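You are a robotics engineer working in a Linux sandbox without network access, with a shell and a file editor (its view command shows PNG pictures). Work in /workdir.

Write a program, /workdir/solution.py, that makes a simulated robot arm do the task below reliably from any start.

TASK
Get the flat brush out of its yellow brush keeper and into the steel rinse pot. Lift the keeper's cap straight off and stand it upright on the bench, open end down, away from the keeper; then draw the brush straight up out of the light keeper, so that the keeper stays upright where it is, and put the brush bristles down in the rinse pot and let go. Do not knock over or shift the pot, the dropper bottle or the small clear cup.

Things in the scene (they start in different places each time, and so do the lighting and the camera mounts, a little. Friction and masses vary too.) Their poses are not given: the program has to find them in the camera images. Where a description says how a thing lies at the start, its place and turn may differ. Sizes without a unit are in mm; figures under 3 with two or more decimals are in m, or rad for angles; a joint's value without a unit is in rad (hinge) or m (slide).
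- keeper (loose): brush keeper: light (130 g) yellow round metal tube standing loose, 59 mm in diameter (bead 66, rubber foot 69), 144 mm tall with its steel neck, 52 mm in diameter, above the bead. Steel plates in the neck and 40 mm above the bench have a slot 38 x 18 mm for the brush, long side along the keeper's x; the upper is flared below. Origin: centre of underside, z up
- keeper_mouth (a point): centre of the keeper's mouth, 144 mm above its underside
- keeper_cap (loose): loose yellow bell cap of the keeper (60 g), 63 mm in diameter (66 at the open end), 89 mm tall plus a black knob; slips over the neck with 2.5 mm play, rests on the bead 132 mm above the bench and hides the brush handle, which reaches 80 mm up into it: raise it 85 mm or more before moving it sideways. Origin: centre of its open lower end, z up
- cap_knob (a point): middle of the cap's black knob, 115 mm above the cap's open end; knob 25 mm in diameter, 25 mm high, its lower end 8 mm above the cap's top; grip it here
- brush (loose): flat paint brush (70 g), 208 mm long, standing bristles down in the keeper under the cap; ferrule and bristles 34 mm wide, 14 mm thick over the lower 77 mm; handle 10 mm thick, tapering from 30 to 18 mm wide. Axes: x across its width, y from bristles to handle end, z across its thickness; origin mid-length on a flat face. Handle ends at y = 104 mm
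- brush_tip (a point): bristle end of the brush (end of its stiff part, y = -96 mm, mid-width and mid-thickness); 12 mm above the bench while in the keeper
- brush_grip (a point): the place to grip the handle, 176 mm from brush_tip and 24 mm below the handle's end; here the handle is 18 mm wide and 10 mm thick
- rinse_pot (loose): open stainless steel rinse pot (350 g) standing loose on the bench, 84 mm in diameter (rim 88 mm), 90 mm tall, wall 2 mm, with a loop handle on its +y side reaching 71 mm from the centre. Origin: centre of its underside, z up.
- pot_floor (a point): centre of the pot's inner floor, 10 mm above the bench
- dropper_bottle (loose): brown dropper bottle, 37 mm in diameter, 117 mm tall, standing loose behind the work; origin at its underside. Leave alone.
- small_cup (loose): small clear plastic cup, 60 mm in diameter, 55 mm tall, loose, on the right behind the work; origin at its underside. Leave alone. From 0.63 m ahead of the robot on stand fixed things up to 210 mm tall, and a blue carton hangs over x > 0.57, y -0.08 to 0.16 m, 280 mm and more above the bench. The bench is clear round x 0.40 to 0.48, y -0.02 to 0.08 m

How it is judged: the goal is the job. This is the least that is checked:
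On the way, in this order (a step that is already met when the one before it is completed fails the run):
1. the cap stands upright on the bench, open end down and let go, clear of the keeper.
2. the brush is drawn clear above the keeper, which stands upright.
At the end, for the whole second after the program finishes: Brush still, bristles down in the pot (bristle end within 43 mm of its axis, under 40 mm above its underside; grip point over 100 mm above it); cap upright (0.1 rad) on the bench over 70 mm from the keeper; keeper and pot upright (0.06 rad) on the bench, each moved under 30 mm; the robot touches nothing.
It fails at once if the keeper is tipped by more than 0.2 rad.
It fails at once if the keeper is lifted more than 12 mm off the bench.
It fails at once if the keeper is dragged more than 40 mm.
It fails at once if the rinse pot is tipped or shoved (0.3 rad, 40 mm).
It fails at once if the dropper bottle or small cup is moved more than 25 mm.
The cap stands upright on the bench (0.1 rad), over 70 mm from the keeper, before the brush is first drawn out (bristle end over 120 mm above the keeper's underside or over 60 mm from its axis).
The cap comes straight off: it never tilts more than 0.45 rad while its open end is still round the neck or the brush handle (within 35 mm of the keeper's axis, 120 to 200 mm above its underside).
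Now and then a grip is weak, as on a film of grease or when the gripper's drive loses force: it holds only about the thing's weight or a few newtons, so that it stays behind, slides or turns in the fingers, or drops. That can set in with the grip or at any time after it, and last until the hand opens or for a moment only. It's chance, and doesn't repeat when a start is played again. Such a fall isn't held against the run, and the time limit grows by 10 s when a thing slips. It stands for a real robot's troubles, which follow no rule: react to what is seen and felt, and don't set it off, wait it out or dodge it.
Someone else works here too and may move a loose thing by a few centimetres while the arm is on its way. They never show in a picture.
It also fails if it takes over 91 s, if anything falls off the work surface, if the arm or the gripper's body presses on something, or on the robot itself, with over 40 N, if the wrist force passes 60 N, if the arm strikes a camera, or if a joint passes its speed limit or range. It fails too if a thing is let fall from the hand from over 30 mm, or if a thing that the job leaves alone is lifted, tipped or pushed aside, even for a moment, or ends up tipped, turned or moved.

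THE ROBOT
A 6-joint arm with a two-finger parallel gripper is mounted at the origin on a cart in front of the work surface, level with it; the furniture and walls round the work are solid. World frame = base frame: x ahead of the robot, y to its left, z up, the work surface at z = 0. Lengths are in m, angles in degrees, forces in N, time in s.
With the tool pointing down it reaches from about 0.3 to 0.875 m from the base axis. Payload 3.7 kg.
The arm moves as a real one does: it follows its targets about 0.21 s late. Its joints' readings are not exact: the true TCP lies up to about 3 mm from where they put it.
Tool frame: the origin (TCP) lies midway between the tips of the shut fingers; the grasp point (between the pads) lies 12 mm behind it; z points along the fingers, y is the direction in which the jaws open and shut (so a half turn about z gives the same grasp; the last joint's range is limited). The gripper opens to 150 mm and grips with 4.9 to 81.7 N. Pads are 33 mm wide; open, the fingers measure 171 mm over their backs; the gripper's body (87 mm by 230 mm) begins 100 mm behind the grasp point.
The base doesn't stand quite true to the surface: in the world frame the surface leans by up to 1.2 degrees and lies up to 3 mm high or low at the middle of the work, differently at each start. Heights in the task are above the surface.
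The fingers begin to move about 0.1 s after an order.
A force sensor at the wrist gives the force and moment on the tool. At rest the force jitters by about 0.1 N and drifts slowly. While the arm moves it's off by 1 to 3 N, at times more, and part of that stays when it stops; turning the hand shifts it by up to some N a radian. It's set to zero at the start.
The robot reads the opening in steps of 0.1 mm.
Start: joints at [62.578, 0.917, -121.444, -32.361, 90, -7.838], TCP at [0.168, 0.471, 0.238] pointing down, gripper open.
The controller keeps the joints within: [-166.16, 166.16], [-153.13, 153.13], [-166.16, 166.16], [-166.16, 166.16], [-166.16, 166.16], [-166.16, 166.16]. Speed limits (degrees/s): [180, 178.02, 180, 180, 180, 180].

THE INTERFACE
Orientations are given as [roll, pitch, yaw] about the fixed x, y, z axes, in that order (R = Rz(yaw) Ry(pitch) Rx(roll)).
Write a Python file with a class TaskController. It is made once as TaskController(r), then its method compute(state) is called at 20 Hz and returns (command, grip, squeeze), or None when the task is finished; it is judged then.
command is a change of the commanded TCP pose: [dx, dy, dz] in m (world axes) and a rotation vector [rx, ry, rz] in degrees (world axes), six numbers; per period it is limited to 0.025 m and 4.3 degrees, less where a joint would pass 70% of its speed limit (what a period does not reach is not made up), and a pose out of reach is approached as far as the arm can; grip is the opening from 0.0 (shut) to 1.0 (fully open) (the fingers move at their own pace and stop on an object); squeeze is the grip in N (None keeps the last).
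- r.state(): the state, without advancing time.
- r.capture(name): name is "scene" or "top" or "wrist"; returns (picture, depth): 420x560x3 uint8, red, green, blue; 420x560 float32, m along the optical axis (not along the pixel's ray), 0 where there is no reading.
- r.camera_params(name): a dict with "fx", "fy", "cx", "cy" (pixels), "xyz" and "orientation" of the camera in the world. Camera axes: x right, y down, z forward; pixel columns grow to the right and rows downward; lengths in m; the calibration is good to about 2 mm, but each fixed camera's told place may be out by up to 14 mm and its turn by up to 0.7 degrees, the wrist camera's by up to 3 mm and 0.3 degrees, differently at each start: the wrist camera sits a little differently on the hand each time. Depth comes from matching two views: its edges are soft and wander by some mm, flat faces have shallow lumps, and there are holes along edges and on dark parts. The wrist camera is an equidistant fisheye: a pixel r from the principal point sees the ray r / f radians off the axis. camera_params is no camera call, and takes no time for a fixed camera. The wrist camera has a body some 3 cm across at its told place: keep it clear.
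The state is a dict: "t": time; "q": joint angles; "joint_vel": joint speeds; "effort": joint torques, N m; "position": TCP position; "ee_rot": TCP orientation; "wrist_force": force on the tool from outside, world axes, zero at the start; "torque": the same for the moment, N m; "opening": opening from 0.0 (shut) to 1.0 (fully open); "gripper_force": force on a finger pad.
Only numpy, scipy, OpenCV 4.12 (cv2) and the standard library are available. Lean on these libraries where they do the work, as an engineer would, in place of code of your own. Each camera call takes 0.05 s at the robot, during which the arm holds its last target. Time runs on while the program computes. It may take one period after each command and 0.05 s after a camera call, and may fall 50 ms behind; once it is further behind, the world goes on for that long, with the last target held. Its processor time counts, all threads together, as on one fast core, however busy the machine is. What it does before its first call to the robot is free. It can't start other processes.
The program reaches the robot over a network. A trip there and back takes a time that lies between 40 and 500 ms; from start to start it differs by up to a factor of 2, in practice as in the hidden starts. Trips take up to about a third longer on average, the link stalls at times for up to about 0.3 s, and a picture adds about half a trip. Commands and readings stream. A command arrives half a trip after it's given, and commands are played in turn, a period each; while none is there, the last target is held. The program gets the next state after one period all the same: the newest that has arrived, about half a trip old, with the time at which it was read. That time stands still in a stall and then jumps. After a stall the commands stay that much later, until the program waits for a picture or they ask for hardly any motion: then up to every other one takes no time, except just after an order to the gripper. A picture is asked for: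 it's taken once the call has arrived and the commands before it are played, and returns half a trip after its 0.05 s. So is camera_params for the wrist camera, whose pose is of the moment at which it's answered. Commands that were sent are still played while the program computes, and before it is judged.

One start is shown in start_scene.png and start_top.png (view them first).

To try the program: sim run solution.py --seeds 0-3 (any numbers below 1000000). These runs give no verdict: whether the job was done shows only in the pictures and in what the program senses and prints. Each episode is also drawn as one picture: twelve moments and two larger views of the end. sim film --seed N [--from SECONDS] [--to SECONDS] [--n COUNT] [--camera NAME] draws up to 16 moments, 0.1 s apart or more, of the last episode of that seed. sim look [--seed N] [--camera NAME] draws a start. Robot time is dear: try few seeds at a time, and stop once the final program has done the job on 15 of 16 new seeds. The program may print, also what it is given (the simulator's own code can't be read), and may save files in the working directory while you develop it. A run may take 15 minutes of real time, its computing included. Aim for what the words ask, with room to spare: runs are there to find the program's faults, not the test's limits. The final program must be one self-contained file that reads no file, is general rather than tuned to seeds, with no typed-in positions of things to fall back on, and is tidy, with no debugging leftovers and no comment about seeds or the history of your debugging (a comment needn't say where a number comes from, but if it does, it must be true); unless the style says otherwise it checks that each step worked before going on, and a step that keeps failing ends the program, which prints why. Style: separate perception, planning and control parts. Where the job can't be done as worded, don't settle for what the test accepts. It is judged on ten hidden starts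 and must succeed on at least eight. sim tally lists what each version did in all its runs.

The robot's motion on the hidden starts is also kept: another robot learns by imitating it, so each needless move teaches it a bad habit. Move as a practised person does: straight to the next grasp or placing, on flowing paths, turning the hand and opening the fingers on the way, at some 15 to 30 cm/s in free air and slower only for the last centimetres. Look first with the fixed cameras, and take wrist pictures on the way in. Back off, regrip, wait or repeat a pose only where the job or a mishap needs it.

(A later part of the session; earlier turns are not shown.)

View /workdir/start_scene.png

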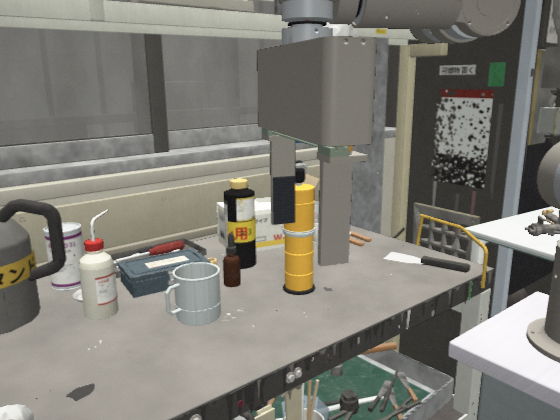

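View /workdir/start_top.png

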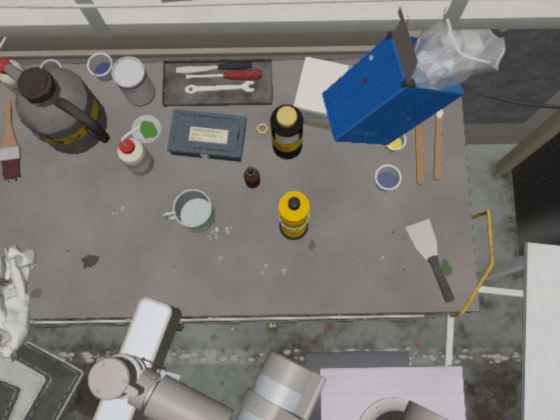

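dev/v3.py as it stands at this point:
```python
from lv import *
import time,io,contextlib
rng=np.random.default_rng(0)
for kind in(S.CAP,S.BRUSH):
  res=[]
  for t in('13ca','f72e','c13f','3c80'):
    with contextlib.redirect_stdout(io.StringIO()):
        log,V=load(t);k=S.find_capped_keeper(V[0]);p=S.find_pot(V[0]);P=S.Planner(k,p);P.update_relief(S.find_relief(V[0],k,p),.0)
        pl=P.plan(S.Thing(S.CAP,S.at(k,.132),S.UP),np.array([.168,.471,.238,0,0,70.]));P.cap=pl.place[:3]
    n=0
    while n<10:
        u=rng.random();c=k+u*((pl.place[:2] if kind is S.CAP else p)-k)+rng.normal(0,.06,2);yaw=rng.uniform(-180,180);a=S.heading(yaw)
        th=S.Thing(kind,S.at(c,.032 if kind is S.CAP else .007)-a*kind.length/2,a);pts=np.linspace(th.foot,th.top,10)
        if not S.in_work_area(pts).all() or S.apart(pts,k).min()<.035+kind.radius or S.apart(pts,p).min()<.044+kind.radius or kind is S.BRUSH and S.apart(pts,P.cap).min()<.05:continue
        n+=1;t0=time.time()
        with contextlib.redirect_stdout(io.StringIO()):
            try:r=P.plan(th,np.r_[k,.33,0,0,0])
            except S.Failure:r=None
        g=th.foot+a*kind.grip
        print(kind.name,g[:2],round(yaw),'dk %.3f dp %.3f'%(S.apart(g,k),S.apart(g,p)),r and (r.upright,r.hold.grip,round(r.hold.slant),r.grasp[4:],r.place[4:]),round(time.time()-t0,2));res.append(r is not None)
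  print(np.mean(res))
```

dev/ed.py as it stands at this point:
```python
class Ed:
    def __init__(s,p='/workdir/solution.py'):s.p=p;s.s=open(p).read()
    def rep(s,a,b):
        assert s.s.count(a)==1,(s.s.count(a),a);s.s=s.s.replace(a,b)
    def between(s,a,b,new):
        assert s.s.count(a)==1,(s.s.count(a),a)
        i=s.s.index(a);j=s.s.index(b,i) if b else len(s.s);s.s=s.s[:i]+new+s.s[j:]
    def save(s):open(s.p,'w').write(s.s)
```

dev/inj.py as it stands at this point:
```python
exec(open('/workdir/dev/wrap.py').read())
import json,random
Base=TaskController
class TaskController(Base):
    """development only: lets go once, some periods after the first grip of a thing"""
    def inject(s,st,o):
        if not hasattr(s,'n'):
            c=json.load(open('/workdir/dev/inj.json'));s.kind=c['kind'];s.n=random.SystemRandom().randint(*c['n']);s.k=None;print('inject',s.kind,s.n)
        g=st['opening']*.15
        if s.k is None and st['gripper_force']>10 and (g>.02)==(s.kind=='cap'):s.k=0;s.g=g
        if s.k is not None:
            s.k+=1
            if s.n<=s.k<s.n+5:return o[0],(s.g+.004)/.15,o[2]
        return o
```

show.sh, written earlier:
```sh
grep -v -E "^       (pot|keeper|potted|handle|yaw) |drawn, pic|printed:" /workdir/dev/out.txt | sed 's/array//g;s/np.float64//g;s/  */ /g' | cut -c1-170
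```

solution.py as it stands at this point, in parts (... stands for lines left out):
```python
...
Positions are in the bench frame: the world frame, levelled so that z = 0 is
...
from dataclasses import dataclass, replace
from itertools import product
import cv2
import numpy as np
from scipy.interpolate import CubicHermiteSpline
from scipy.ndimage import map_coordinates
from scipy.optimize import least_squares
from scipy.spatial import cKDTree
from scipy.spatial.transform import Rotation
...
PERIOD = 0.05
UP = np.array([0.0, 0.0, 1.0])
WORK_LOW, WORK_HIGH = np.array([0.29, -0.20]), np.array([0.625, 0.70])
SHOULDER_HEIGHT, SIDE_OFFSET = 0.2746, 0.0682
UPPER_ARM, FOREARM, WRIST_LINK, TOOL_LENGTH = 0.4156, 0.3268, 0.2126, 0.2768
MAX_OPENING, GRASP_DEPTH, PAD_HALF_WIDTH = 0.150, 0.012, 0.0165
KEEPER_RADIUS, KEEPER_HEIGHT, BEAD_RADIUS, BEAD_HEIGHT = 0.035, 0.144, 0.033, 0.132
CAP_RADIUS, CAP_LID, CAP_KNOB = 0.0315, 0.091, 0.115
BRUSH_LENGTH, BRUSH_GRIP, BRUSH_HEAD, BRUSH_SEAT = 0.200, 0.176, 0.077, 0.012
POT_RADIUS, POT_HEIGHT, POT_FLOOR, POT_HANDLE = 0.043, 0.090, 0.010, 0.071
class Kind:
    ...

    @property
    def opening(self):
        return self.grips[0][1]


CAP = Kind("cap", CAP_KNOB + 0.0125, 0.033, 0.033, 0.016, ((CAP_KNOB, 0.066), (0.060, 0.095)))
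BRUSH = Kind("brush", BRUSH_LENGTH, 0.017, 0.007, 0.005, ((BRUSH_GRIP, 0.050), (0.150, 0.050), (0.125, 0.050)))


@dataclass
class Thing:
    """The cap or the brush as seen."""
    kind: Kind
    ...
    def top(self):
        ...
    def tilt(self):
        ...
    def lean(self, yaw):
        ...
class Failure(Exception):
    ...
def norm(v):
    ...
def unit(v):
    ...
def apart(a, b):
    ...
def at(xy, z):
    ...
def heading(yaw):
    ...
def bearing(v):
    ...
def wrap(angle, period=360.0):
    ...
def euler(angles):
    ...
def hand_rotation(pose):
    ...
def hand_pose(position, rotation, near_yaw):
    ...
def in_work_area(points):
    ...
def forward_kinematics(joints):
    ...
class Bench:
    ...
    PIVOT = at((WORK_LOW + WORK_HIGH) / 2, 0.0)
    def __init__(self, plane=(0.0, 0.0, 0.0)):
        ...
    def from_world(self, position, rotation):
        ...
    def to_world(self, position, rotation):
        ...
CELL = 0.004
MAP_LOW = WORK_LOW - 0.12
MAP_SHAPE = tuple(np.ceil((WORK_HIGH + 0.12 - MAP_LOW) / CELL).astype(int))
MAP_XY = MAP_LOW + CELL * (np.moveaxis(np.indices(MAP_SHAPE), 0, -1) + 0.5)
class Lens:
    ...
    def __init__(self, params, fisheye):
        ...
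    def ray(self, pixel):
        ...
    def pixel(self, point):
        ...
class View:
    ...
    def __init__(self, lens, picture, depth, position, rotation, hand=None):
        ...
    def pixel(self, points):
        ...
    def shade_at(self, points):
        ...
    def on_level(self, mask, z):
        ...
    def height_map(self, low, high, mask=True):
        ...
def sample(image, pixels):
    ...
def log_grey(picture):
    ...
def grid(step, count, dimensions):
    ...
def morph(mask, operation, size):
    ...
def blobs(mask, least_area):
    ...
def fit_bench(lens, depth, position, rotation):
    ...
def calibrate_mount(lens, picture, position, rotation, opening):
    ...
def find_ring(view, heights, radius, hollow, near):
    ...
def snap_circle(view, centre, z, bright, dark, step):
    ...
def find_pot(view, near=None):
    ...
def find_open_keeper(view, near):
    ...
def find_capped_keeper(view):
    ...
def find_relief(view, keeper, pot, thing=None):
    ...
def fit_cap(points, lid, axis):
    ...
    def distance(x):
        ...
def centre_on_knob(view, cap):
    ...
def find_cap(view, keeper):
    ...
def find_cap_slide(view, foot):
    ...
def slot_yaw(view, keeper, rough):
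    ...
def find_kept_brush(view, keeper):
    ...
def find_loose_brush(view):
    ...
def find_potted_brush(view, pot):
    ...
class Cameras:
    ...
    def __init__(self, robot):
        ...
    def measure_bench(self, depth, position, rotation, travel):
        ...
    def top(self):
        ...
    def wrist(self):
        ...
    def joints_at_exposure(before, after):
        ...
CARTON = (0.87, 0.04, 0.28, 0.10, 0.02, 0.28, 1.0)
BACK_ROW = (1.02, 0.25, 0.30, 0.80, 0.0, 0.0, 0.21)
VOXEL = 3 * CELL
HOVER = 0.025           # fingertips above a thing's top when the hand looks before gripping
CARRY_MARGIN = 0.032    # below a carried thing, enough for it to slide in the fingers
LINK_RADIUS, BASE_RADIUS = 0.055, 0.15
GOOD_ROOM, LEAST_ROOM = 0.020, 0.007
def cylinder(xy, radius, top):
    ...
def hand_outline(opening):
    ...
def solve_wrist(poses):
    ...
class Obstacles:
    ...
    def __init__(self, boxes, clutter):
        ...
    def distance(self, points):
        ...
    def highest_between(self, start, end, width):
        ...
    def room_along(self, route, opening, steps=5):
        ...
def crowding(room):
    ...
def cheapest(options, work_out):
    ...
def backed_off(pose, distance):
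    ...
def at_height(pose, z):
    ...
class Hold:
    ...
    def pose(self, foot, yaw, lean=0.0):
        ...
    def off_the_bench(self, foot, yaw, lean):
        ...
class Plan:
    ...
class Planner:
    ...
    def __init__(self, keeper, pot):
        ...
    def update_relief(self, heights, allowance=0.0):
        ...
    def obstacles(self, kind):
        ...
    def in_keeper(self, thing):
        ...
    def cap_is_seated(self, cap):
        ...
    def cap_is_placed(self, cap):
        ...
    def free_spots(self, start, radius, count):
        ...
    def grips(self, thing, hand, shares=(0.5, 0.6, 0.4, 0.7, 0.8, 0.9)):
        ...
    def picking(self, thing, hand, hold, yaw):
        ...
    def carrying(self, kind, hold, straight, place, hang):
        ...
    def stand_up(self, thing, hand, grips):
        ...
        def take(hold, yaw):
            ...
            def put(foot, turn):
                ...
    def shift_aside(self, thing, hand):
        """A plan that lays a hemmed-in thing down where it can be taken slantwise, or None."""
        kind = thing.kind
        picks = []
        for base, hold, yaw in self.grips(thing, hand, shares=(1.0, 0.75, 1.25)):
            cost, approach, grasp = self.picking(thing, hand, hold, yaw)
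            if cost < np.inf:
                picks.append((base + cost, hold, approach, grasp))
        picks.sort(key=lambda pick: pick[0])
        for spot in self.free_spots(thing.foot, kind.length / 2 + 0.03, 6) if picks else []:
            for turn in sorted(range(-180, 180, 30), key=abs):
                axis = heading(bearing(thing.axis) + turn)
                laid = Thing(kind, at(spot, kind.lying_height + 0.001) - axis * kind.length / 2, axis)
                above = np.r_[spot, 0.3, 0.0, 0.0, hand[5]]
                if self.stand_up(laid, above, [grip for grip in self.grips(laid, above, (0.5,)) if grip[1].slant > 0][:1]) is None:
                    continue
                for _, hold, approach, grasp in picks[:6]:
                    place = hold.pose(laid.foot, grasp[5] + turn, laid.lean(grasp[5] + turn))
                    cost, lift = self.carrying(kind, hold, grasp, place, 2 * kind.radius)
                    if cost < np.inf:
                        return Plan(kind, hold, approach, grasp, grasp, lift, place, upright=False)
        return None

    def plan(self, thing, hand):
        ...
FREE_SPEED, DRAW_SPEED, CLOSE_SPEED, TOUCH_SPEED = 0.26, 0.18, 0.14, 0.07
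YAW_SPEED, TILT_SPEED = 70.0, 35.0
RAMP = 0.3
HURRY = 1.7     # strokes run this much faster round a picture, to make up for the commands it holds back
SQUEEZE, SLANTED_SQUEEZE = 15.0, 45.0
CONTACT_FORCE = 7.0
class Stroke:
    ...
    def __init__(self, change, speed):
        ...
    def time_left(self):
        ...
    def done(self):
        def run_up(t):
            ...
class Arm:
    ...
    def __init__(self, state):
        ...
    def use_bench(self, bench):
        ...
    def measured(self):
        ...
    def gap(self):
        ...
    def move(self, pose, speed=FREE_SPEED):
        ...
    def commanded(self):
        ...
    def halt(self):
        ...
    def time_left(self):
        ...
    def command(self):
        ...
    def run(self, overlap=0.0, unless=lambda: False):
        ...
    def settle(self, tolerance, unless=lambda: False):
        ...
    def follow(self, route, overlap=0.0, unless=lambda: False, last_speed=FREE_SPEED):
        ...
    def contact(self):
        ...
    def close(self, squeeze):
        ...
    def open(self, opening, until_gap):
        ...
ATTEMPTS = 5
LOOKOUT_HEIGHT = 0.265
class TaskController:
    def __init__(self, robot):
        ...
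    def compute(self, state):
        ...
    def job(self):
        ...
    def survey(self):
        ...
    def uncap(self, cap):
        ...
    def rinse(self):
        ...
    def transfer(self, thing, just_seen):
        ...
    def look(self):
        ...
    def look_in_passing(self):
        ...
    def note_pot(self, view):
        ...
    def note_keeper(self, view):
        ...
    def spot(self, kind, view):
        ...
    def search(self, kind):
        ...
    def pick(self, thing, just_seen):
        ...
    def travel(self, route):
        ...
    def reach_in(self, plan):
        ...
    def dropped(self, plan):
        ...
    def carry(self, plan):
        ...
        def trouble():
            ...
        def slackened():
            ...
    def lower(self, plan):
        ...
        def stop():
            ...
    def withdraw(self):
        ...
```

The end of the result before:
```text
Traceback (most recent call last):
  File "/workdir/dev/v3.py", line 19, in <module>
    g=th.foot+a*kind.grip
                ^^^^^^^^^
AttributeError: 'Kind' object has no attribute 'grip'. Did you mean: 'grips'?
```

```bash
cd /workdir/dev; sed -i 's/a\*kind.grip/a*kind.grips[0][0]/' v3.py; python3 v3.py | sed 's/array//g;s/np.float64//g'
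```

```text
cap [0.46   0.5253] -174 dk 0.150 dp 0.232 (True, 0.115, 45, ([-45.    ,   5.9499]), ([ 45.    , -14.0501])) 0.05
cap [0.5419 0.6474] 83 dk 0.250 dp 0.357 None 0.18
cap [0.5385 0.5265] -28 dk 0.129 dp 0.238 (False, 0.06, 90, ([  0.    , 152.1674]), ([ 0.    , 62.1674])) 0.44
cap [0.5478 0.4768] -51 dk 0.080 dp 0.193 (False, 0.06, 90, ([  0.    , 128.8063]), ([ 0.    , 68.8063])) 0.57
cap [0.5442 0.579 ] 44 dk 0.182 dp 0.290 (False, 0.115, -90, ([ 0.    , 44.3474]), ([  0.    , 134.3474])) 0.38
cap [0.6111 0.3804] -94 dk 0.075 dp 0.152 None 0.29
cap [0.5006 0.5868] 29 dk 0.193 dp 0.293 (False, 0.115, -90, ([ 0.    , 28.9197]), ([  0.    , 118.9197])) 0.34
cap [0.4657 0.5552] 159 dk 0.173 dp 0.261 (True, 0.115, 45, ([-45.    , -20.8393]), ([ 45.    , -20.8393])) 0.03
cap [0.349  0.4776] 154 dk 0.205 dp 0.228 (True, 0.115, 45, ([-45.    , -26.2244]), ([ 45.    , -26.2244])) 0.05
cap [0.4366 0.5739] 178 dk 0.203 dp 0.283 (True, 0.115, 45, ([-45.    ,  -1.7653]), ([45.    , -1.7653])) 0.03
cap [0.5679 0.5084] -1 dk 0.175 dp 0.340 None 0.17
cap [0.5075 0.5563] 82 dk 0.196 dp 0.357 (False, 0.06, 90, ([  0.    , -97.5546]), ([  0.    , -37.5546])) 0.22
cap [0.5285 0.5246] 131 dk 0.171 dp 0.336 (True, 0.115, 45, ([-45.    , -49.0896]), ([ 45.    , -49.0896])) 0.67
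cap [0.3656 0.5349] 170 dk 0.201 dp 0.317 (True, 0.115, 45, ([-45.    ,  -9.8536]), ([45.    , -9.8536])) 0.02
cap [0.5711 0.4868] 14 dk 0.159 dp 0.324 None 0.4
cap [0.3946 0.4384] 84 dk 0.106 dp 0.220 (True, 0.115, 54, ([-36.    , -96.4778]), ([ 54.    , -96.4778])) 0.03
cap [0.4277 0.4986] -156 dk 0.141 dp 0.282 None 0.25
cap [0.5516 0.519 ] -25 dk 0.175 dp 0.341 (False, 0.06, 90, ([  0.    , 154.9075]), ([ 0.    , 64.9075])) 0.41
cap [0.5083 0.4623] -93 dk 0.106 dp 0.271 (False, 0.115, 90, ([ 0.    , 87.0033]), ([ 0.    , 57.0033])) 0.88
cap [0.4589 0.4382] 31 dk 0.075 dp 0.230 None 0.17
cap [0.3781 0.0061] -76 dk 0.203 dp 0.482 (True, 0.115, 45, ([-45.    , 103.8316]), ([ 45.    , 103.8316])) 0.03
cap [0.4669 0.0467] 125 dk 0.162 dp 0.424 (False, 0.115, 68, ([-22.5   , -54.6152]), ([-22.5   , -54.6152])) 1.96
cap [ 0.3552 -0.0401] -176 dk 0.254 dp 0.533 (False, 0.06, 90, ([0.    , 3.5836]), ([ 0.    , 63.5836])) 0.22
cap [0.3633 0.1334] 131 dk 0.095 dp 0.368 None 0.17
cap [0.4721 0.1197] -4 dk 0.095 dp 0.351 None 0.22
cap [ 0.4165 -0.029 ] -83 dk 0.233 dp 0.507 (True, 0.115, 45, ([-45.    ,  97.1412]), ([45.    , 97.1412])) 0.03
cap [0.4535 0.0337] -56 dk 0.172 dp 0.438 (False, 0.06, 90, ([  0.    , 123.9465]), ([ 0.    , 93.9465])) 0.32
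cap [0.4044 0.1387] 153 dk 0.069 dp 0.348 None 0.21
cap [ 0.4572 -0.0672] -129 dk 0.272 dp 0.538 (True, 0.115, 36, ([-54.    ,  50.8488]), ([36.    , 90.8488])) 1.63
cap [0.4058 0.1062] -38 dk 0.100 dp 0.378 None 0.25
cap [ 0.4092 -0.0426] -110 dk 0.241 dp 0.463 (True, 0.115, 45, ([-45.    ,  69.8867]), ([45.    , 69.8867])) 0.05
cap [ 0.3146 -0.0078] 173 dk 0.219 dp 0.460 (False, 0.115, 112, ([22.5   , -6.5006]), ([22.5   , 53.4994])) 0.23
cap [0.3404 0.0849] 172 dk 0.124 dp 0.365 None 0.18
cap [0.3831 0.1086] 62 dk 0.089 dp 0.326 (True, 0.06, 72, ([ -18.    , -117.8904]), ([  72.    , -117.8904])) 0.17
cap [0.3059 0.0782] 166 dk 0.147 dp 0.388 None 0.14
cap [0.4416 0.1119] 134 dk 0.099 dp 0.305 (False, 0.115, 90, ([  0.    , -45.5319]), ([ 0.    , 74.4681])) 0.55
cap [0.3238 0.1602] 133 dk 0.078 dp 0.310 None 0.16
cap [ 0.3181 -0.0347] -109 dk 0.244 dp 0.483 None 0.15
cap [ 0.4697 -0.0697] -114 dk 0.278 dp 0.481 (False, 0.115, 68, ([-22.5   ,  65.8596]), ([-22.5   ,  65.8596])) 2.81
cap [0.356  0.0266] 178 dk 0.175 dp 0.412 (False, 0.06, 90, ([ 0.    , -2.1504]), ([ 0.    , 57.8496])) 0.23
0.65
brush [0.5654 0.4725] 23 dk 0.080 dp 0.195 None 0.25
brush [0.3832 0.2414] -111 dk 0.220 dp 0.115 (True, 0.176, 81, ([-9.    , 69.0542]), ([ 81.    , 109.0542])) 0.15
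brush [0.5692 0.2523] 28 dk 0.149 dp 0.094 None 0.3
brush [0.5184 0.0344] -71 dk 0.364 dp 0.262 None 0.44
brush [0.4221 0.4785] 170 dk 0.141 dp 0.194 (True, 0.176, 45, ([-45.    , -10.2127]), ([45.    , 89.7873])) 0.12
brush [0.4518 0.241 ] 156 dk 0.179 dp 0.063 None 0.52
brush [0.6176 0.1451] -87 dk 0.265 dp 0.200 None 0.48
brush [0.6007 0.5282] 92 dk 0.145 dp 0.260 None 0.32
brush [0.357 0.218] -113 dk 0.255 dp 0.150 (False, 0.176, 90, ([ 0.    , 67.4652]), ([ 0.    , 97.4652])) 0.51
brush [0.6097 0.2934] -81 dk 0.126 dp 0.124 None 0.45
brush [0.4732 0.248 ] -37 dk 0.116 dp 0.088 None 0.59
brush [0.4571 0.0991] -29 dk 0.265 dp 0.137 None 0.45
brush [0.5257 0.315 ] -105 dk 0.074 dp 0.166 None 0.53
brush [0.4952 0.2239] -46 dk 0.142 dp 0.105 None 0.51
brush [0.3627 0.3231] 142 dk 0.115 dp 0.108 (True, 0.176, 45, ([-45.    , -37.6696]), ([ 45.    , -77.6696])) 0.04
brush [0.4762 0.2733] 123 dk 0.091 dp 0.102 None 0.64
brush [0.371  0.3393] 140 dk 0.102 dp 0.122 (True, 0.176, 45, ([-45.   , -39.967]), ([ 45.   , -79.967])) 0.04
brush [0.3167 0.4768] 123 dk 0.191 dp 0.268 (True, 0.176, 45, ([-45.    , -57.4986]), ([ 45.    , -77.4986])) 0.04
brush [0.4692 0.0784] 21 dk 0.285 dp 0.161 None 0.37
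brush [0.3332 0.2974] -175 dk 0.152 dp 0.097 (True, 0.176, 81, ([-9.    ,  4.6828]), ([81.    , 84.6828])) 0.25
brush [0.4773 0.3227] 19 dk 0.129 dp 0.150 (True, 0.176, -72, ([18.   , 18.983]), ([-72.   ,  -1.017])) 0.24
brush [0.5604 0.2712] 81 dk 0.149 dp 0.201 None 0.54
brush [0.5307 0.3857] -30 dk 0.209 dp 0.083 None 0.53
brush [0.4361 0.3738] 136 dk 0.170 dp 0.124 (True, 0.176, 45, ([-45.    , -44.0484]), ([ 45.    , -44.0484])) 0.04
brush [0.4974 0.2632] -70 dk 0.092 dp 0.205 (False, 0.15, 112, ([ 22.5   , 110.4648]), ([22.5   , 80.4648])) 0.61
brush [0.5576 0.252 ] 66 dk 0.139 dp 0.219 None 0.51
brush [0.6151 0.3049] 88 dk 0.213 dp 0.189 None 0.53
brush [0.5812 0.2491] 36 dk 0.161 dp 0.227 None 0.38
brush [0.4732 0.3014] -141 dk 0.108 dp 0.172 (False, 0.176, 90, ([ 0.   , 38.536]), ([ 0.   , 38.536])) 0.5
brush [0.3776 0.4359] 108 dk 0.238 dp 0.144 (True, 0.176, 45, ([-45.    , -71.6499]), ([ 45.    , -71.6499])) 0.04
brush [0.4028 0.1259] -127 dk 0.072 dp 0.302 None 0.31
brush [0.5364 0.3239] -118 dk 0.192 dp 0.091 None 0.55
brush [0.4571 0.1979] -121 dk 0.065 dp 0.218 (False, 0.15, 112, ([22.5   , 59.3914]), ([22.5   , 59.3914])) 0.47
brush [0.4081 0.3845] 146 dk 0.188 dp 0.102 (True, 0.176, 45, ([-45.    , -33.7971]), ([ 45.    , -33.7971])) 0.17
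brush [0.3621 0.2734] -160 dk 0.081 dp 0.199 (False, 0.125, 112, ([22.5   , 20.2858]), ([22.5   , 20.2858])) 0.32
brush [0.4738 0.1916] -55 dk 0.082 dp 0.221 None 0.54
brush [0.4515 0.2925] 29 dk 0.112 dp 0.130 (True, 0.176, -72, ([18.    , 29.3691]), ([-72.    , -10.6309])) 0.24
brush [0.4951 0.2778] -30 dk 0.131 dp 0.133 None 0.54
brush [0.4073 0.2745] 155 dk 0.079 dp 0.168 None 0.49
brush [0.4583 0.3282] -49 dk 0.147 dp 0.095 (False, 0.15, 90, ([  0.    , 130.7506]), ([ 0.    , 70.7506])) 0.6
0.425
```

```bash
cd /workdir; python3 - <<'E'
import sys;sys.path.insert(0,'dev')
from ed import Ed
e=Ed();rep=e.rep;between=e.between
rep("((BRUSH_GRIP, 0.050), (0.150, 0.050), (0.125, 0.050)))","\n             ((BRUSH_GRIP, 0.050), (0.150, 0.050), (0.125, 0.050), (0.090, 0.055), (0.050, 0.060)))")
e.s=e.s.replace("0.005, \n","0.005,\n")
rep("self.free_spots(thing.foot, kind.length / 2 + 0.03, 6)","self.free_spots(thing.foot, 0.085, 10)")
rep('''                above = np.r_[spot, 0.3, 0.0, 0.0, hand[5]]
                if self.stand_up(laid, above, [grip for grip in self.grips(laid, above, (0.5,)) if grip[1].slant > 0][:1]) is None:
                    continue
''','''                ends = np.linspace(laid.foot, laid.top, 8)
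                if self.obstacles(kind).distance(ends) < kind.radius + 0.025 or not in_work_area(ends - 0.03).all():
                    continue
                above = np.r_[spot, 0.3, 0.0, 0.0, hand[5]]
                slantwise = [grip for grip in self.grips(laid, above, (0.5,)) if grip[1].slant > 0]
                if self.stand_up(laid, above, slantwise[:1]) is None:
                    continue
''')
e.save()
E
cd dev; python3 v3.py | awk '{print $NF}' | tr '\n' ' '; cd ..
echo '{"kind":"cap","n":[21,32]}' > dev/inj.json; sim run dev/inj.py --seeds 22-25 > dev/out.txt; sh dev/show.sh
```

```text
0.06 0.18 0.55 0.62 0.42 0.32 0.49 0.04 0.06 0.04 0.24 0.33 0.79 0.03 0.54 0.04 0.26 0.34 0.87 0.18 0.03 1.73 0.25 0.17 0.22 0.03 0.33 0.21 1.74 0.26 0.05 0.27 0.16 0.2 0.15 0.83 0.16 0.15 2.88 0.43 0.65 0.62 0.17 1.07 0.7 0.14 0.95 0.71 0.57 0.78 0.8 1.21 0.85 0.86 1.04 0.05 1.4 0.05 0.05 0.86 0.31 0.26 0.84 0.8 0.05 1.05 0.64 0.72 0.57 0.77 0.04 0.49 0.76 0.83 0.17 0.45 0.76 0.27 0.92 1.2 1.03 0.625 seed 22: ran (19.02 s)
 peaks (forces smoothed over 0.04 s; joint_speed as a share of its limit): {'wrist_N': 2.06, 'joint_speed': 0.26}
 log 19737_d5cd
 mount [ 0.5 -1.25 -2.75]
 plan (Hold(grip=0.115, opening=0.066, slant=0.0, shift=0.0), True, 3, ([0.5172, 0.4348, 0.235 , 0. , 0. , 0. ]), (0.347), ([0.428, 0.306, 0.104, 0. , 0. , 0. ]))
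 inject cap 29
 look 2.725 [ 0.5149 0.4349 0.3223 0.0867 -0.1885 0.671 ]
 cap [0.5339 0.4511 0.1322] [-0.006 0.0155 0.9999] 0.9397590361445783
 plan (Hold(grip=0.115, opening=0.066, slant=0.0, shift=0.0), True, 1, ([0.5349, 0.4504, 0.235 , 0. , 0. , 0. ]), (0.347), ([0.428, 0.562, 0.104, 0. , 0. , 0. ]))
 look 3.6 [ 0.5345 0.4499 0.2424 -0.0602 0.0552 -0.0132]
 cap [0.5341 0.4504 0.1324] [0.0038 0.0016 1. ] 0.9774193548387097
 plan (Hold(grip=0.115, opening=0.066, slant=0.0, shift=0.0), True, 3, ([0.5349, 0.4513, 0.235 , 0. , 0. , 0. ]), (0.347), ([0.428, 0.562, 0.104, 0. , 0. , 0. ]))
 gap 0.024592 4.1333
 look 6.9417 [ 0.4292 0.5641 0.1955 0.1985 -0.2747 0.0193]
 slide 0.0
 No firm hold on the cap. 6.9917
 look 7.95 [ 0.4279 0.5623 0.1355 0.0649 -0.0971 0.0278]
 cap [0.4068 0.5685 0.0004] [-0.0004 -0.0089 1. ] 0.9620253164556962
 look 9.0583 [ 0.4293 0.563 0.2535 0.2161 -0.2272 -0.0017]
 cap [0.4072 0.5684 0.0002] [-0.0106 0.0042 0.9999] 0.9397590361445783
 look 9.3167 [ 0.4282 0.5618 0.2636 0.0166 -0.0094 0.0044]
 cap [0.4067 0.5699 0.0002] [-0.006 -0.0042 1. ] 0.9477124183006536
 plan (Hold(grip=0.176, opening=0.05, slant=0.0, shift=0.0), True, 3, ([ 0.5367, 0.4523, 0.176 , 0. , 0. , 13.6487]), (0.34), ([ 0.4393, 0.1473, 0.176 , 0. , 0. , 13.6487
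 look 10.625 [ 0.5344 0.4568 0.2763 0.1285 -0.4226 13.0219]
 plan (Hold(grip=0.176, opening=0.05, slant=0.0, shift=0.0), True, 1, ([ 0.5348, 0.451 , 0.1756, 0. , 0. , 13.7027]), (0.34), ([ 0.4333, 0.1467, 0.176 , 0. , 0. , 13.7027
 look 11.5417 [ 0.5345 0.451 0.1859 -0.0492 0.0394 13.7128]
 plan (Hold(grip=0.176, opening=0.05, slant=0.0, shift=0.0), True, 3, ([ 0.5347, 0.4507, 0.1758, 0. , 0. , 14.1643]), (0.34), ([ 0.4333, 0.1467, 0.176 , 0. , 0. , 14.1643
 gap 0.00986 12.0917
 look 15.0167 [ 0.4357 0.1506 0.3223 0.0174 -0.3836 14.047 ]
 look 17.4 [ 0.4344 0.1491 0.2528 -0.0234 -0.2399 14.1986]
 look 17.6417 [ 0.4329 0.1488 0.2642 -0.0073 -0.0813 14.1706]
 Done: the cap stands on the bench and the brush is in the pot.
seed 23: stopped at 21.07 s: the force at the wrist passed 60 N (21.07 s, 0.91 s of it while the program computed)
 peaks (forces smoothed over 0.04 s; joint_speed as a share of its limit): {'wrist_N': 69.88, 'joint_speed': 0.41}
 log 19737_38ee
 mount [ 0.5 -1. 1. ]
 plan (Hold(grip=0.115, opening=0.066, slant=0.0, shift=0.0), True, 3, ([0.4645, 0.2569, 0.235 , 0. , 0. , 0. ]), (0.347), ([0.428, 0.066, 0.104, 0. , 0. , 0. ]))
 inject cap 30
 look 2.525 [ 0.4615 0.2603 0.3233 0.0959 -0.3858 1.0344]
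 cap [0.4685 0.2676 0.1328] [ 0.0131 -0.009 0.9999] 0.964968152866242
 plan (Hold(grip=0.115, opening=0.066, slant=0.0, shift=0.0), True, 1, ([0.4698, 0.2666, 0.2354, 0. , 0. , 0. ]), (0.347), ([0.412, 0.114, 0.104, 0. , 0. , 0. ]))
 look 3.2833 [ 0.47 0.2664 0.2486 -0.0582 -0.0808 -0.0446]
 cap [0.4687 0.2663 0.1328] [ 0.0098 -0.0075 0.9999] 0.9710610932475884
 plan (Hold(grip=0.115, opening=0.066, slant=0.0, shift=0.0), True, 3, ([0.4696, 0.2671, 0.2355, 0. , 0. , 0. ]), (0.347), ([0.412, 0.114, 0.104, 0. , 0. , 0. ]))
 gap 0.024592 3.7833
 No firm hold on the cap. 5.8333
 look 6.6 [ 0.4122 0.1146 0.2195 -0.0119 -0.3643 0.0044]
 cap [ 0.3961 -0.2156 0.0383] [-0.3566 0.9305 -0.0832] 1.0
 look 7.325 [ 0.4125 0.1142 0.2447 -0.0263 -0.1227 -0.0206]
 cap [ 0.4026 -0.2312 0.0309] [-0.3408 0.9401 0.0022] 0.9904761904761905
 look 7.5333 [ 0.4116 0.114 0.2653 -0.0319 -0.1032 -0.0434]
 cap [ 0.4015 -0.2325 0.0306] [-0.3357 0.942 0.001 ] 0.9854227405247813
 The cap does not stand clear of the keeper yet: taking it again.
 plan (Hold(grip=0.06, opening=0.095, slant=(89.94497149237715), shift=0.0), False, 3, ([ 0.3814, -0.176 , 0.0186, 0. , 0. , -70.3835]), (0.164), ([ 0.3953, -0.0817, 0.02
 look 10.5083 [ 0.3829 -0.1764 0.13 0.1249 -0.2935 -70.4532]
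 cap [ 0.3703 -0.1463 0.0315] [ 0.3403 -0.9401 -0.0207] 0.9968354430379747
 plan (Hold(grip=0.115, opening=0.066, slant=(-54.710356863890674), shift=0.0), True, 3, ([ 0.407 , -0.2477, 0.0195, 0. , 36.4736, -70.0976]), (0.206), ([ 0.428 , -0.1358
 look 13.55 [ 0.4229 -0.288 0.1188 0.1168 36.1183 -70.0258]
 cap [ 0.4372 -0.1817 -0.0209] [-0.9967 -0.0384 -0.0715] 0.8213457076566125
 plan (Hold(grip=0.06, opening=0.095, slant=(94.10293061625327), shift=(0.04034567276209978)), False, 3, ([ 0.3745, -0.1841, 0.003 , 0. , 0. , 2.2044]), (0.164), ([ 0.413
 look 17.3583 [ 0.3757 -0.1834 0.1121 -0.1902 -0.2299 2.3812]
 cap [ 0.3997 -0.2337 0.0303] [-0.3107 0.9505 0.0067] 1.0
 plan (Hold(grip=0.06, opening=0.095, slant=(89.61547024984738), shift=0.0), False, 3, ([ 0.3811, -0.1767, 0.0187, 0. , 0. , -71.8968]), (0.164), ([ 0.3952, -0.0817, 0.02
 look 20.4083 [ 0.3828 -0.1769 0.1335 0.1873 -0.2901 -71.8557]
 cap [ 0.4015 -0.2319 0.0297] [-0.3402 0.9402 0.0181] 1.0
 plan (Hold(grip=0.06, opening=0.095, slant=(88.96217824224851), shift=0.0), False, 1, ([ 0.3811, -0.1755, 0.0188, 0. , 0. , -70.1091]), (0.164), ([ 0.4626, -0.075 , 0.02
seed 24: stopped at 36.76 s: the program stopped with an error, or used up its computing time (36.76 s, 1.18 s of it while the program computed)
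 peaks (forces smoothed over 0.04 s; joint_speed as a share of its limit): {'wrist_N': 1.87, 'joint_speed': 0.42}
 log 19737_e00e
 mount [-2.75 1.5 -2.75]
 plan (Hold(grip=0.115, opening=0.066, slant=0.0, shift=0.0), True, 3, ([0.4783, 0.426 , 0.235 , 0. , 0. , 0. ]), (0.347), ([0.476, 0.578, 0.104, 0. , 0. , 0. ]))
 inject cap 30
 look 2.3083 [ 0.4741 0.4272 0.322 0.1882 -0.247 1.3349]
 cap [0.5006 0.4121 0.1327] [-0.0181 -0.0045 0.9998] 0.9703264094955489
 plan (Hold(grip=0.115, opening=0.066, slant=0.0, shift=0.0), True, 1, ([0.5005, 0.4135, 0.2354, 0. , 0. , 0. ]), (0.347), ([0.476, 0.562, 0.104, 0. , 0. , 0. ]))
 look 3.0583 [ 0.4999 0.4134 0.2461 -0.0841 0.0423 -0.108 ]
 cap [0.5001 0.413 0.1326] [-0.0066 0.0081 0.9999] 0.9702970297029703
 plan (Hold(grip=0.115, opening=0.066, slant=0.0, shift=0.0), True, 3, ([0.5005, 0.413 , 0.2354, 0. , 0. , 0. ]), (0.347), ([0.476, 0.562, 0.104, 0. , 0. , 0. ]))
 gap 0.024592 3.5583
 No firm hold on the cap. 5.6083
 look 6.3667 [ 0.4766 0.5623 0.2066 0.0829 -0.1087 -0.0132]
 cap [0.4912 0.6665 0.0314] [-0.1875 0.9823 0.0009] 0.9902676399026764
 look 7.075 [ 0.4768 0.5628 0.2489 0.0552 -0.0721 -0.0061]
 cap [0.4856 0.6633 0.0307] [-0.222 0.975 -0.0078] 0.9973404255319149
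 look 7.275 [ 0.4764 0.5624 0.263 0.0451 -0.0606 0.0043]
 cap [0.4821 0.662 0.0306] [-0.2456 0.9694 0.0012] 1.0
 look 7.4667 [ 0.4759 0.5619 0.264 -0.0703 0.0704 -0.0035]
 cap [0.4849 0.6823 0.032 ] [-0.332 0.942 -0.0494] 0.997134670487106
 look 7.6583 [ 0.4761 0.562 0.2652 -0.0232 0.0293 -0.0019]
 cap [0.4821 0.6601 0.0297] [-0.2336 0.9719 0.0292] 1.0
 look 7.8583 [0.4762 0.562 0.2656 0.0002 0.0044 0.0008]
 cap [0.4832 0.6743 0.031 ] [-0.2154 0.9763 -0.0228] 1.0
 look 8.0583 [0.4761 0.5621 0.2657 0.0117 0.0049 0.0056]
 cap [0.529 0.7199 0.0074] [-0.9425 -0.2577 0.213 ] 0.7744360902255639
 look 8.3417 [ 0.4762 0.5621 0.2658 0.0132 -0.0022 0.0079]
 cap [0.5062 0.715 0.019 ] [-0.9714 -0.237 -0.0157] 0.8326996197718631
 look 8.6083 [ 0.4762 0.5621 0.2658 0.0202 -0.0062 -0.0004]
 look 9.6333 [ 0.4534 0.626 0.3176 0.2215 -0.2092 0.0391]
 cap [0.4804 0.6771 0.031 ] [-0.2584 0.966 -0.0051] 1.0
 look 9.825 [ 0.4475 0.6394 0.3164 0.0742 -0.1052 0.0373]
 look 10.9833 [ 0.4461 0.4986 0.3151 -0.1473 0.0178 -0.0249]
 cap [0.4821 0.6679 0.0316] [-0.1672 0.9851 -0.0398] 1.0
 look 11.1833 [ 0.4462 0.4848 0.3153 -0.0486 -0.0365 -0.0087]
 cap [0.4802 0.6779 0.0305] [-0.1919 0.9812 -0.0215] 1.0
 look 11.3833 [ 0.4461 0.483 0.3147 -0.0367 -0.0076 0.0369]
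 cap [0.4808 0.6712 0.0303] [-0.1915 0.9813 0.0171] 1.0
 look 11.5833 [ 0.4462 0.4823 0.315 -0.0292 -0.0255 0.0201]
 cap [0.4814 0.669 0.0294] [-0.1576 0.987 0.0302] 1.0
 look 11.7917 [ 0.4463 0.4821 0.3152 -0.0061 -0.0355 -0.0003]
 cap [0.4815 0.6629 0.0292] [-0.1686 0.9846 0.0469] 0.9981785063752276
 look 11.9917 [ 0.4462 0.4821 0.3152 0.0013 -0.0411 0.0066]
 look 12.9917 [ 0.4976 0.5484 0.3165 0.1094 -0.1282 -0.0374]
 cap [0.4844 0.6625 0.0298] [-0.1912 0.9815 0.01 ] 0.990909090909091
 The cap does not stand clear of the keeper yet: taking it again.
 plan (Hold(grip=0.115, opening=0.066, slant=(111.78143075278979), shift=0.0), False, 3, ([ 0.4616, 0.7799, 0.0199, 0. , 22.3563, -78.9776]), (0.176), ([ 0.4373, 0.6154, 
 look 16.9 [ 0.4666 0.7569 0.1191 0.0498 22.3531 -78.971 ]
 No firm hold on the cap. 16.9
 look 18.8333 [ 0.4683 0.7551 0.2674 0.0864 3.1131 -79.0019]
 cap [0.4835 0.6783 0.0296] [-0.2531 0.9671 0.0259] 1.0
 look 19.0417 [ 0.467 0.7568 0.2661 0.0669 0.6009 -78.9678]
 cap [0.4858 0.6668 0.0296] [-0.2263 0.9738 0.0246] 1.0
 look 19.2333 [ 0.4668 0.756 0.2657 0.0148 0.0893 -79.0092]
 look 19.425 [ 0.4664 0.7562 0.2653 -0.0134 -0.0111 -78.9905]
 cap [0.4883 0.6603 0.028 ] [-0.2507 0.9654 0.0714] 1.0
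 look 19.625 [ 0.4663 0.7563 0.2651 -0.0264 -0.0401 -78.9872]
 cap [0.4852 0.67 0.0298] [-0.2477 0.9686 0.0195] 1.0
 look 19.8167 [ 0.4663 0.7565 0.2649 -0.0154 -0.0369 -78.9805]
 cap [0.4887 0.6582 0.03 ] [-0.2479 0.9687 0.0122] 1.0
 look 20.0083 [ 0.4662 0.7565 0.2651 -0.0164 -0.0284 -78.9741]
 cap [0.4842 0.6741 0.0299] [-0.2429 0.9696 0.0301] 1.0
 look 20.2083 [ 0.4663 0.7564 0.265 -0.0177 -0.0354 -78.9808]
 cap [0.483 0.6788 0.03 ] [-0.2679 0.9629 0.0334] 1.0
 look 20.4 [ 0.4663 0.7565 0.265 -0.0235 -0.0357 -78.9751]
 cap [0.4862 0.665 0.0292] [-0.2392 0.9704 0.0342] 1.0
 look 20.6 [ 0.4663 0.7564 0.2649 -0.018 -0.0331 -78.9773]
 cap [0.4859 0.6683 0.0294] [-0.2348 0.9714 0.0352] 1.0
 The cap does not stand clear of the keeper yet: taking it again.
 plan (Hold(grip=0.115, opening=0.066, slant=(87.98074649527625), shift=0.0), False, 1, ([ 0.4589, 0.78 , 0.0214, 0. , 0. , -76.4096]), (0.176), ([ 0.4426, 0.6141, 0.022 
 look 23.1417 [ 0.4585 0.7799 0.0302 -0.0761 -0.1104 -76.4026]
 cap [0.4863 0.6598 0.0303] [-0.2651 0.9642 0.0036] 1.0
 plan (Hold(grip=0.06, opening=0.095, slant=(89.79453160266907), shift=0.0), False, 3, ([ 0.4704, 0.7177, 0.0186, 0. , 0. , -74.6246]), (0.212), ([ 0.4957, 0.627 , 0.022 
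 look 25.4833 [ 0.4713 0.7186 0.1332 0.2112 0.0746 -74.6276]
 cap [0.484 0.6726 0.0311] [-0.3178 0.9478 -0.025 ] 1.0
 plan (Hold(grip=0.06, opening=0.095, slant=(91.43408131653965), shift=0.0), False, 1, ([ 0.4649, 0.7295, 0.0176, 0. , 0. , -71.4648]), (0.152), ([ 0.4786, 0.6237, 0.022 
 look 26.5583 [ 0.4649 0.7291 0.0234 -0.1061 -0.1078 -71.4909]
 cap [0.482 0.6741 0.0303] [-0.2483 0.9686 0.0131] 1.0
 plan (Hold(grip=0.06, opening=0.095, slant=(89.2476889227744), shift=0.0), False, 3, ([ 0.4671, 0.7322, 0.0191, 0. , 0. , -75.6203]), (0.152), ([ 0.4798, 0.6249, 0.022 ,
 gap 0.062988 27.1083
 look 30.725 [ 0.4801 0.6253 0.0225 0.0548 -0.824 -15.6194]
 cap [0.5345 0.6099 0.0303] [-0.9601 0.2793 0.0122] 0.9900990099009901
 look 32.2 [ 0.4808 0.6259 0.2487 0.1761 -0.6016 -15.6159]
 cap [0.5432 0.6069 0.0305] [-0.9562 0.2928 0.003 ] 0.9967845659163987
 look 32.3833 [ 0.4804 0.6253 0.2632 0.1244 -0.2207 -15.6257]
 cap [0.5397 0.6092 0.0303] [-0.9623 0.272 0.0063] 0.996875
 look 32.5833 [ 0.4796 0.6247 0.2637 -0.0983 -0.0168 -15.6142]
 cap [0.5432 0.6086 0.0303] [-0.9615 0.2749 0.0045] 0.99375
 The cap does not stand clear of the keeper yet: taking it again.
 plan (Hold(grip=0.115, opening=0.066, slant=(44.86980896132473), shift=0.0), True, 3, ([ 0.4408, 0.6379, 0.0224, 0. , -44.8698, -15.9575]), (0.138), ([ 0.4553, 0.633 , 0
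 look 35.675 [ 0.3942 0.6519 0.1109 0.1193 -44.9234 -16.0577]
 cap [0.5393 0.6082 0.0303] [-0.9586 0.2846 0.0116] 0.9968051118210862
 plan (Hold(grip=0.115, opening=0.066, slant=(44.666473556522085), shift=0.0), True, 1, ([ 0.4371, 0.6385, 0.0231, 0. , -44.6665, -16.5335]), (0.138), ([ 0.4553, 0.633 , 
 Traceback (most recent call last):
 File "<string>", line 18, in compute
 File "solution.py", line 1015, in compute
 next(self.script)
 ~~~~^^^^^^^^^^^^^
 File "solution.py", line 1025, in job
 yield from self.uncap(self.survey())
 File "solution.py", line 1045, in uncap
 placed = yield from self.transfer(cap, just_seen=attempt > 0)
 ^^^^^^^^^^^^^^^^^^^^^^^^^^^^^^^^^^^^^^^^^^^^^^^^^^^^
 File "solution.py", line 1073, in transfer
 plan = yield from self.pick(thing, just_seen)
 ^^^^^^^^^^^^^^^^^^^^^^^^^^^^^^^^^^^^^^
 File "solution.py", line 1165, in pick
 view = yield from self.look_in_passing()
 ^^^^^^^^^^^^^^^^^^^^^^^^^^^^^^^^^
 File "solution.py", line 1095, in look_in_passing
 return self.look()
 ~~~~~~~~~^^
 File "solution.py", line 1083, in look
 view = self.cameras.wrist()
 File "solution.py", line 545, in wrist
 return View(self.lens, picture, depth, position + rotation.apply(self.mount), rotation * self.mount_turn,
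 hand_pose(position, rotation, 0.0))
 File "<string>", line 12, in init
 OSError: [Errno 27] File too large
 Traceback (most recent call last):
 File "<string>", line 22, in compute
 OSError: [Errno 27] File too large
 
 Exception ignored in: <_io.BufferedWriter name='/workdir/dev/logs/19737_e00e.pkl'>
 OSError: [Errno 27] File too large
seed 25: ran (10.82 s, 0.1 s of it while the program computed)
 peaks (forces smoothed over 0.04 s; joint_speed as a share of its limit): {'wrist_N': 1.7, 'joint_speed': 0.2}
 log 19737_ef90
 mount [ 1. 1.25 -1.5 ]
 plan (Hold(grip=0.115, opening=0.066, slant=0.0, shift=0.0), True, 3, ([0.3926, 0.1696, 0.235 , 0. , 0. , 0. ]), (0.347), ([0.396, 0.018, 0.104, 0. , 0. , 0. ]))
 inject cap 23
 look 2.625 [ 0.3916 0.1728 0.3202 0.0618 -0.3823 0.6559]
 cap [0.412 0.1675 0.1321] [-0.0074 0.0023 1. ] 0.9290322580645162
 plan (Hold(grip=0.115, opening=0.066, slant=0.0, shift=0.0), True, 1, ([0.4125, 0.1681, 0.2347, 0. , 0. , 0. ]), (0.347), ([0.412, 0.018, 0.104, 0. , 0. , 0. ]))
 look 3.3833 [ 0.4122 0.1687 0.246 -0.0072 -0.0196 -0.0354]
 cap [0.4123 0.1672 0.1322] [-0.0163 0.0017 0.9999] 0.956953642384106
 plan (Hold(grip=0.115, opening=0.066, slant=0.0, shift=0.0), True, 3, ([0.412 , 0.1678, 0.2349, 0. , 0. , 0. ]), (0.347), ([0.428, 0.018, 0.104, 0. , 0. , 0. ]))
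 gap 0.024592 3.875
 No firm hold on the cap. 5.5833
 look 6.3333 [ 0.4286 0.0185 0.283 -0.0208 -0.1812 0.0029]
 look 6.5583 [ 0.4285 0.0185 0.282 -0.012 -0.1173 -0.0016]
 look 7.4167 [ 0.4061 0.0812 0.3154 -0.0393 -0.1892 0.0029]
 look 8.575 [ 0.3976 -0.0452 0.3151 0.0251 -0.0207 -0.1732]
 look 9.475 [ 0.4478 0.0038 0.3156 -0.023 -0.0309 0.1356]
 Stopped: the cap is not to be seen at rest.
4 run
```

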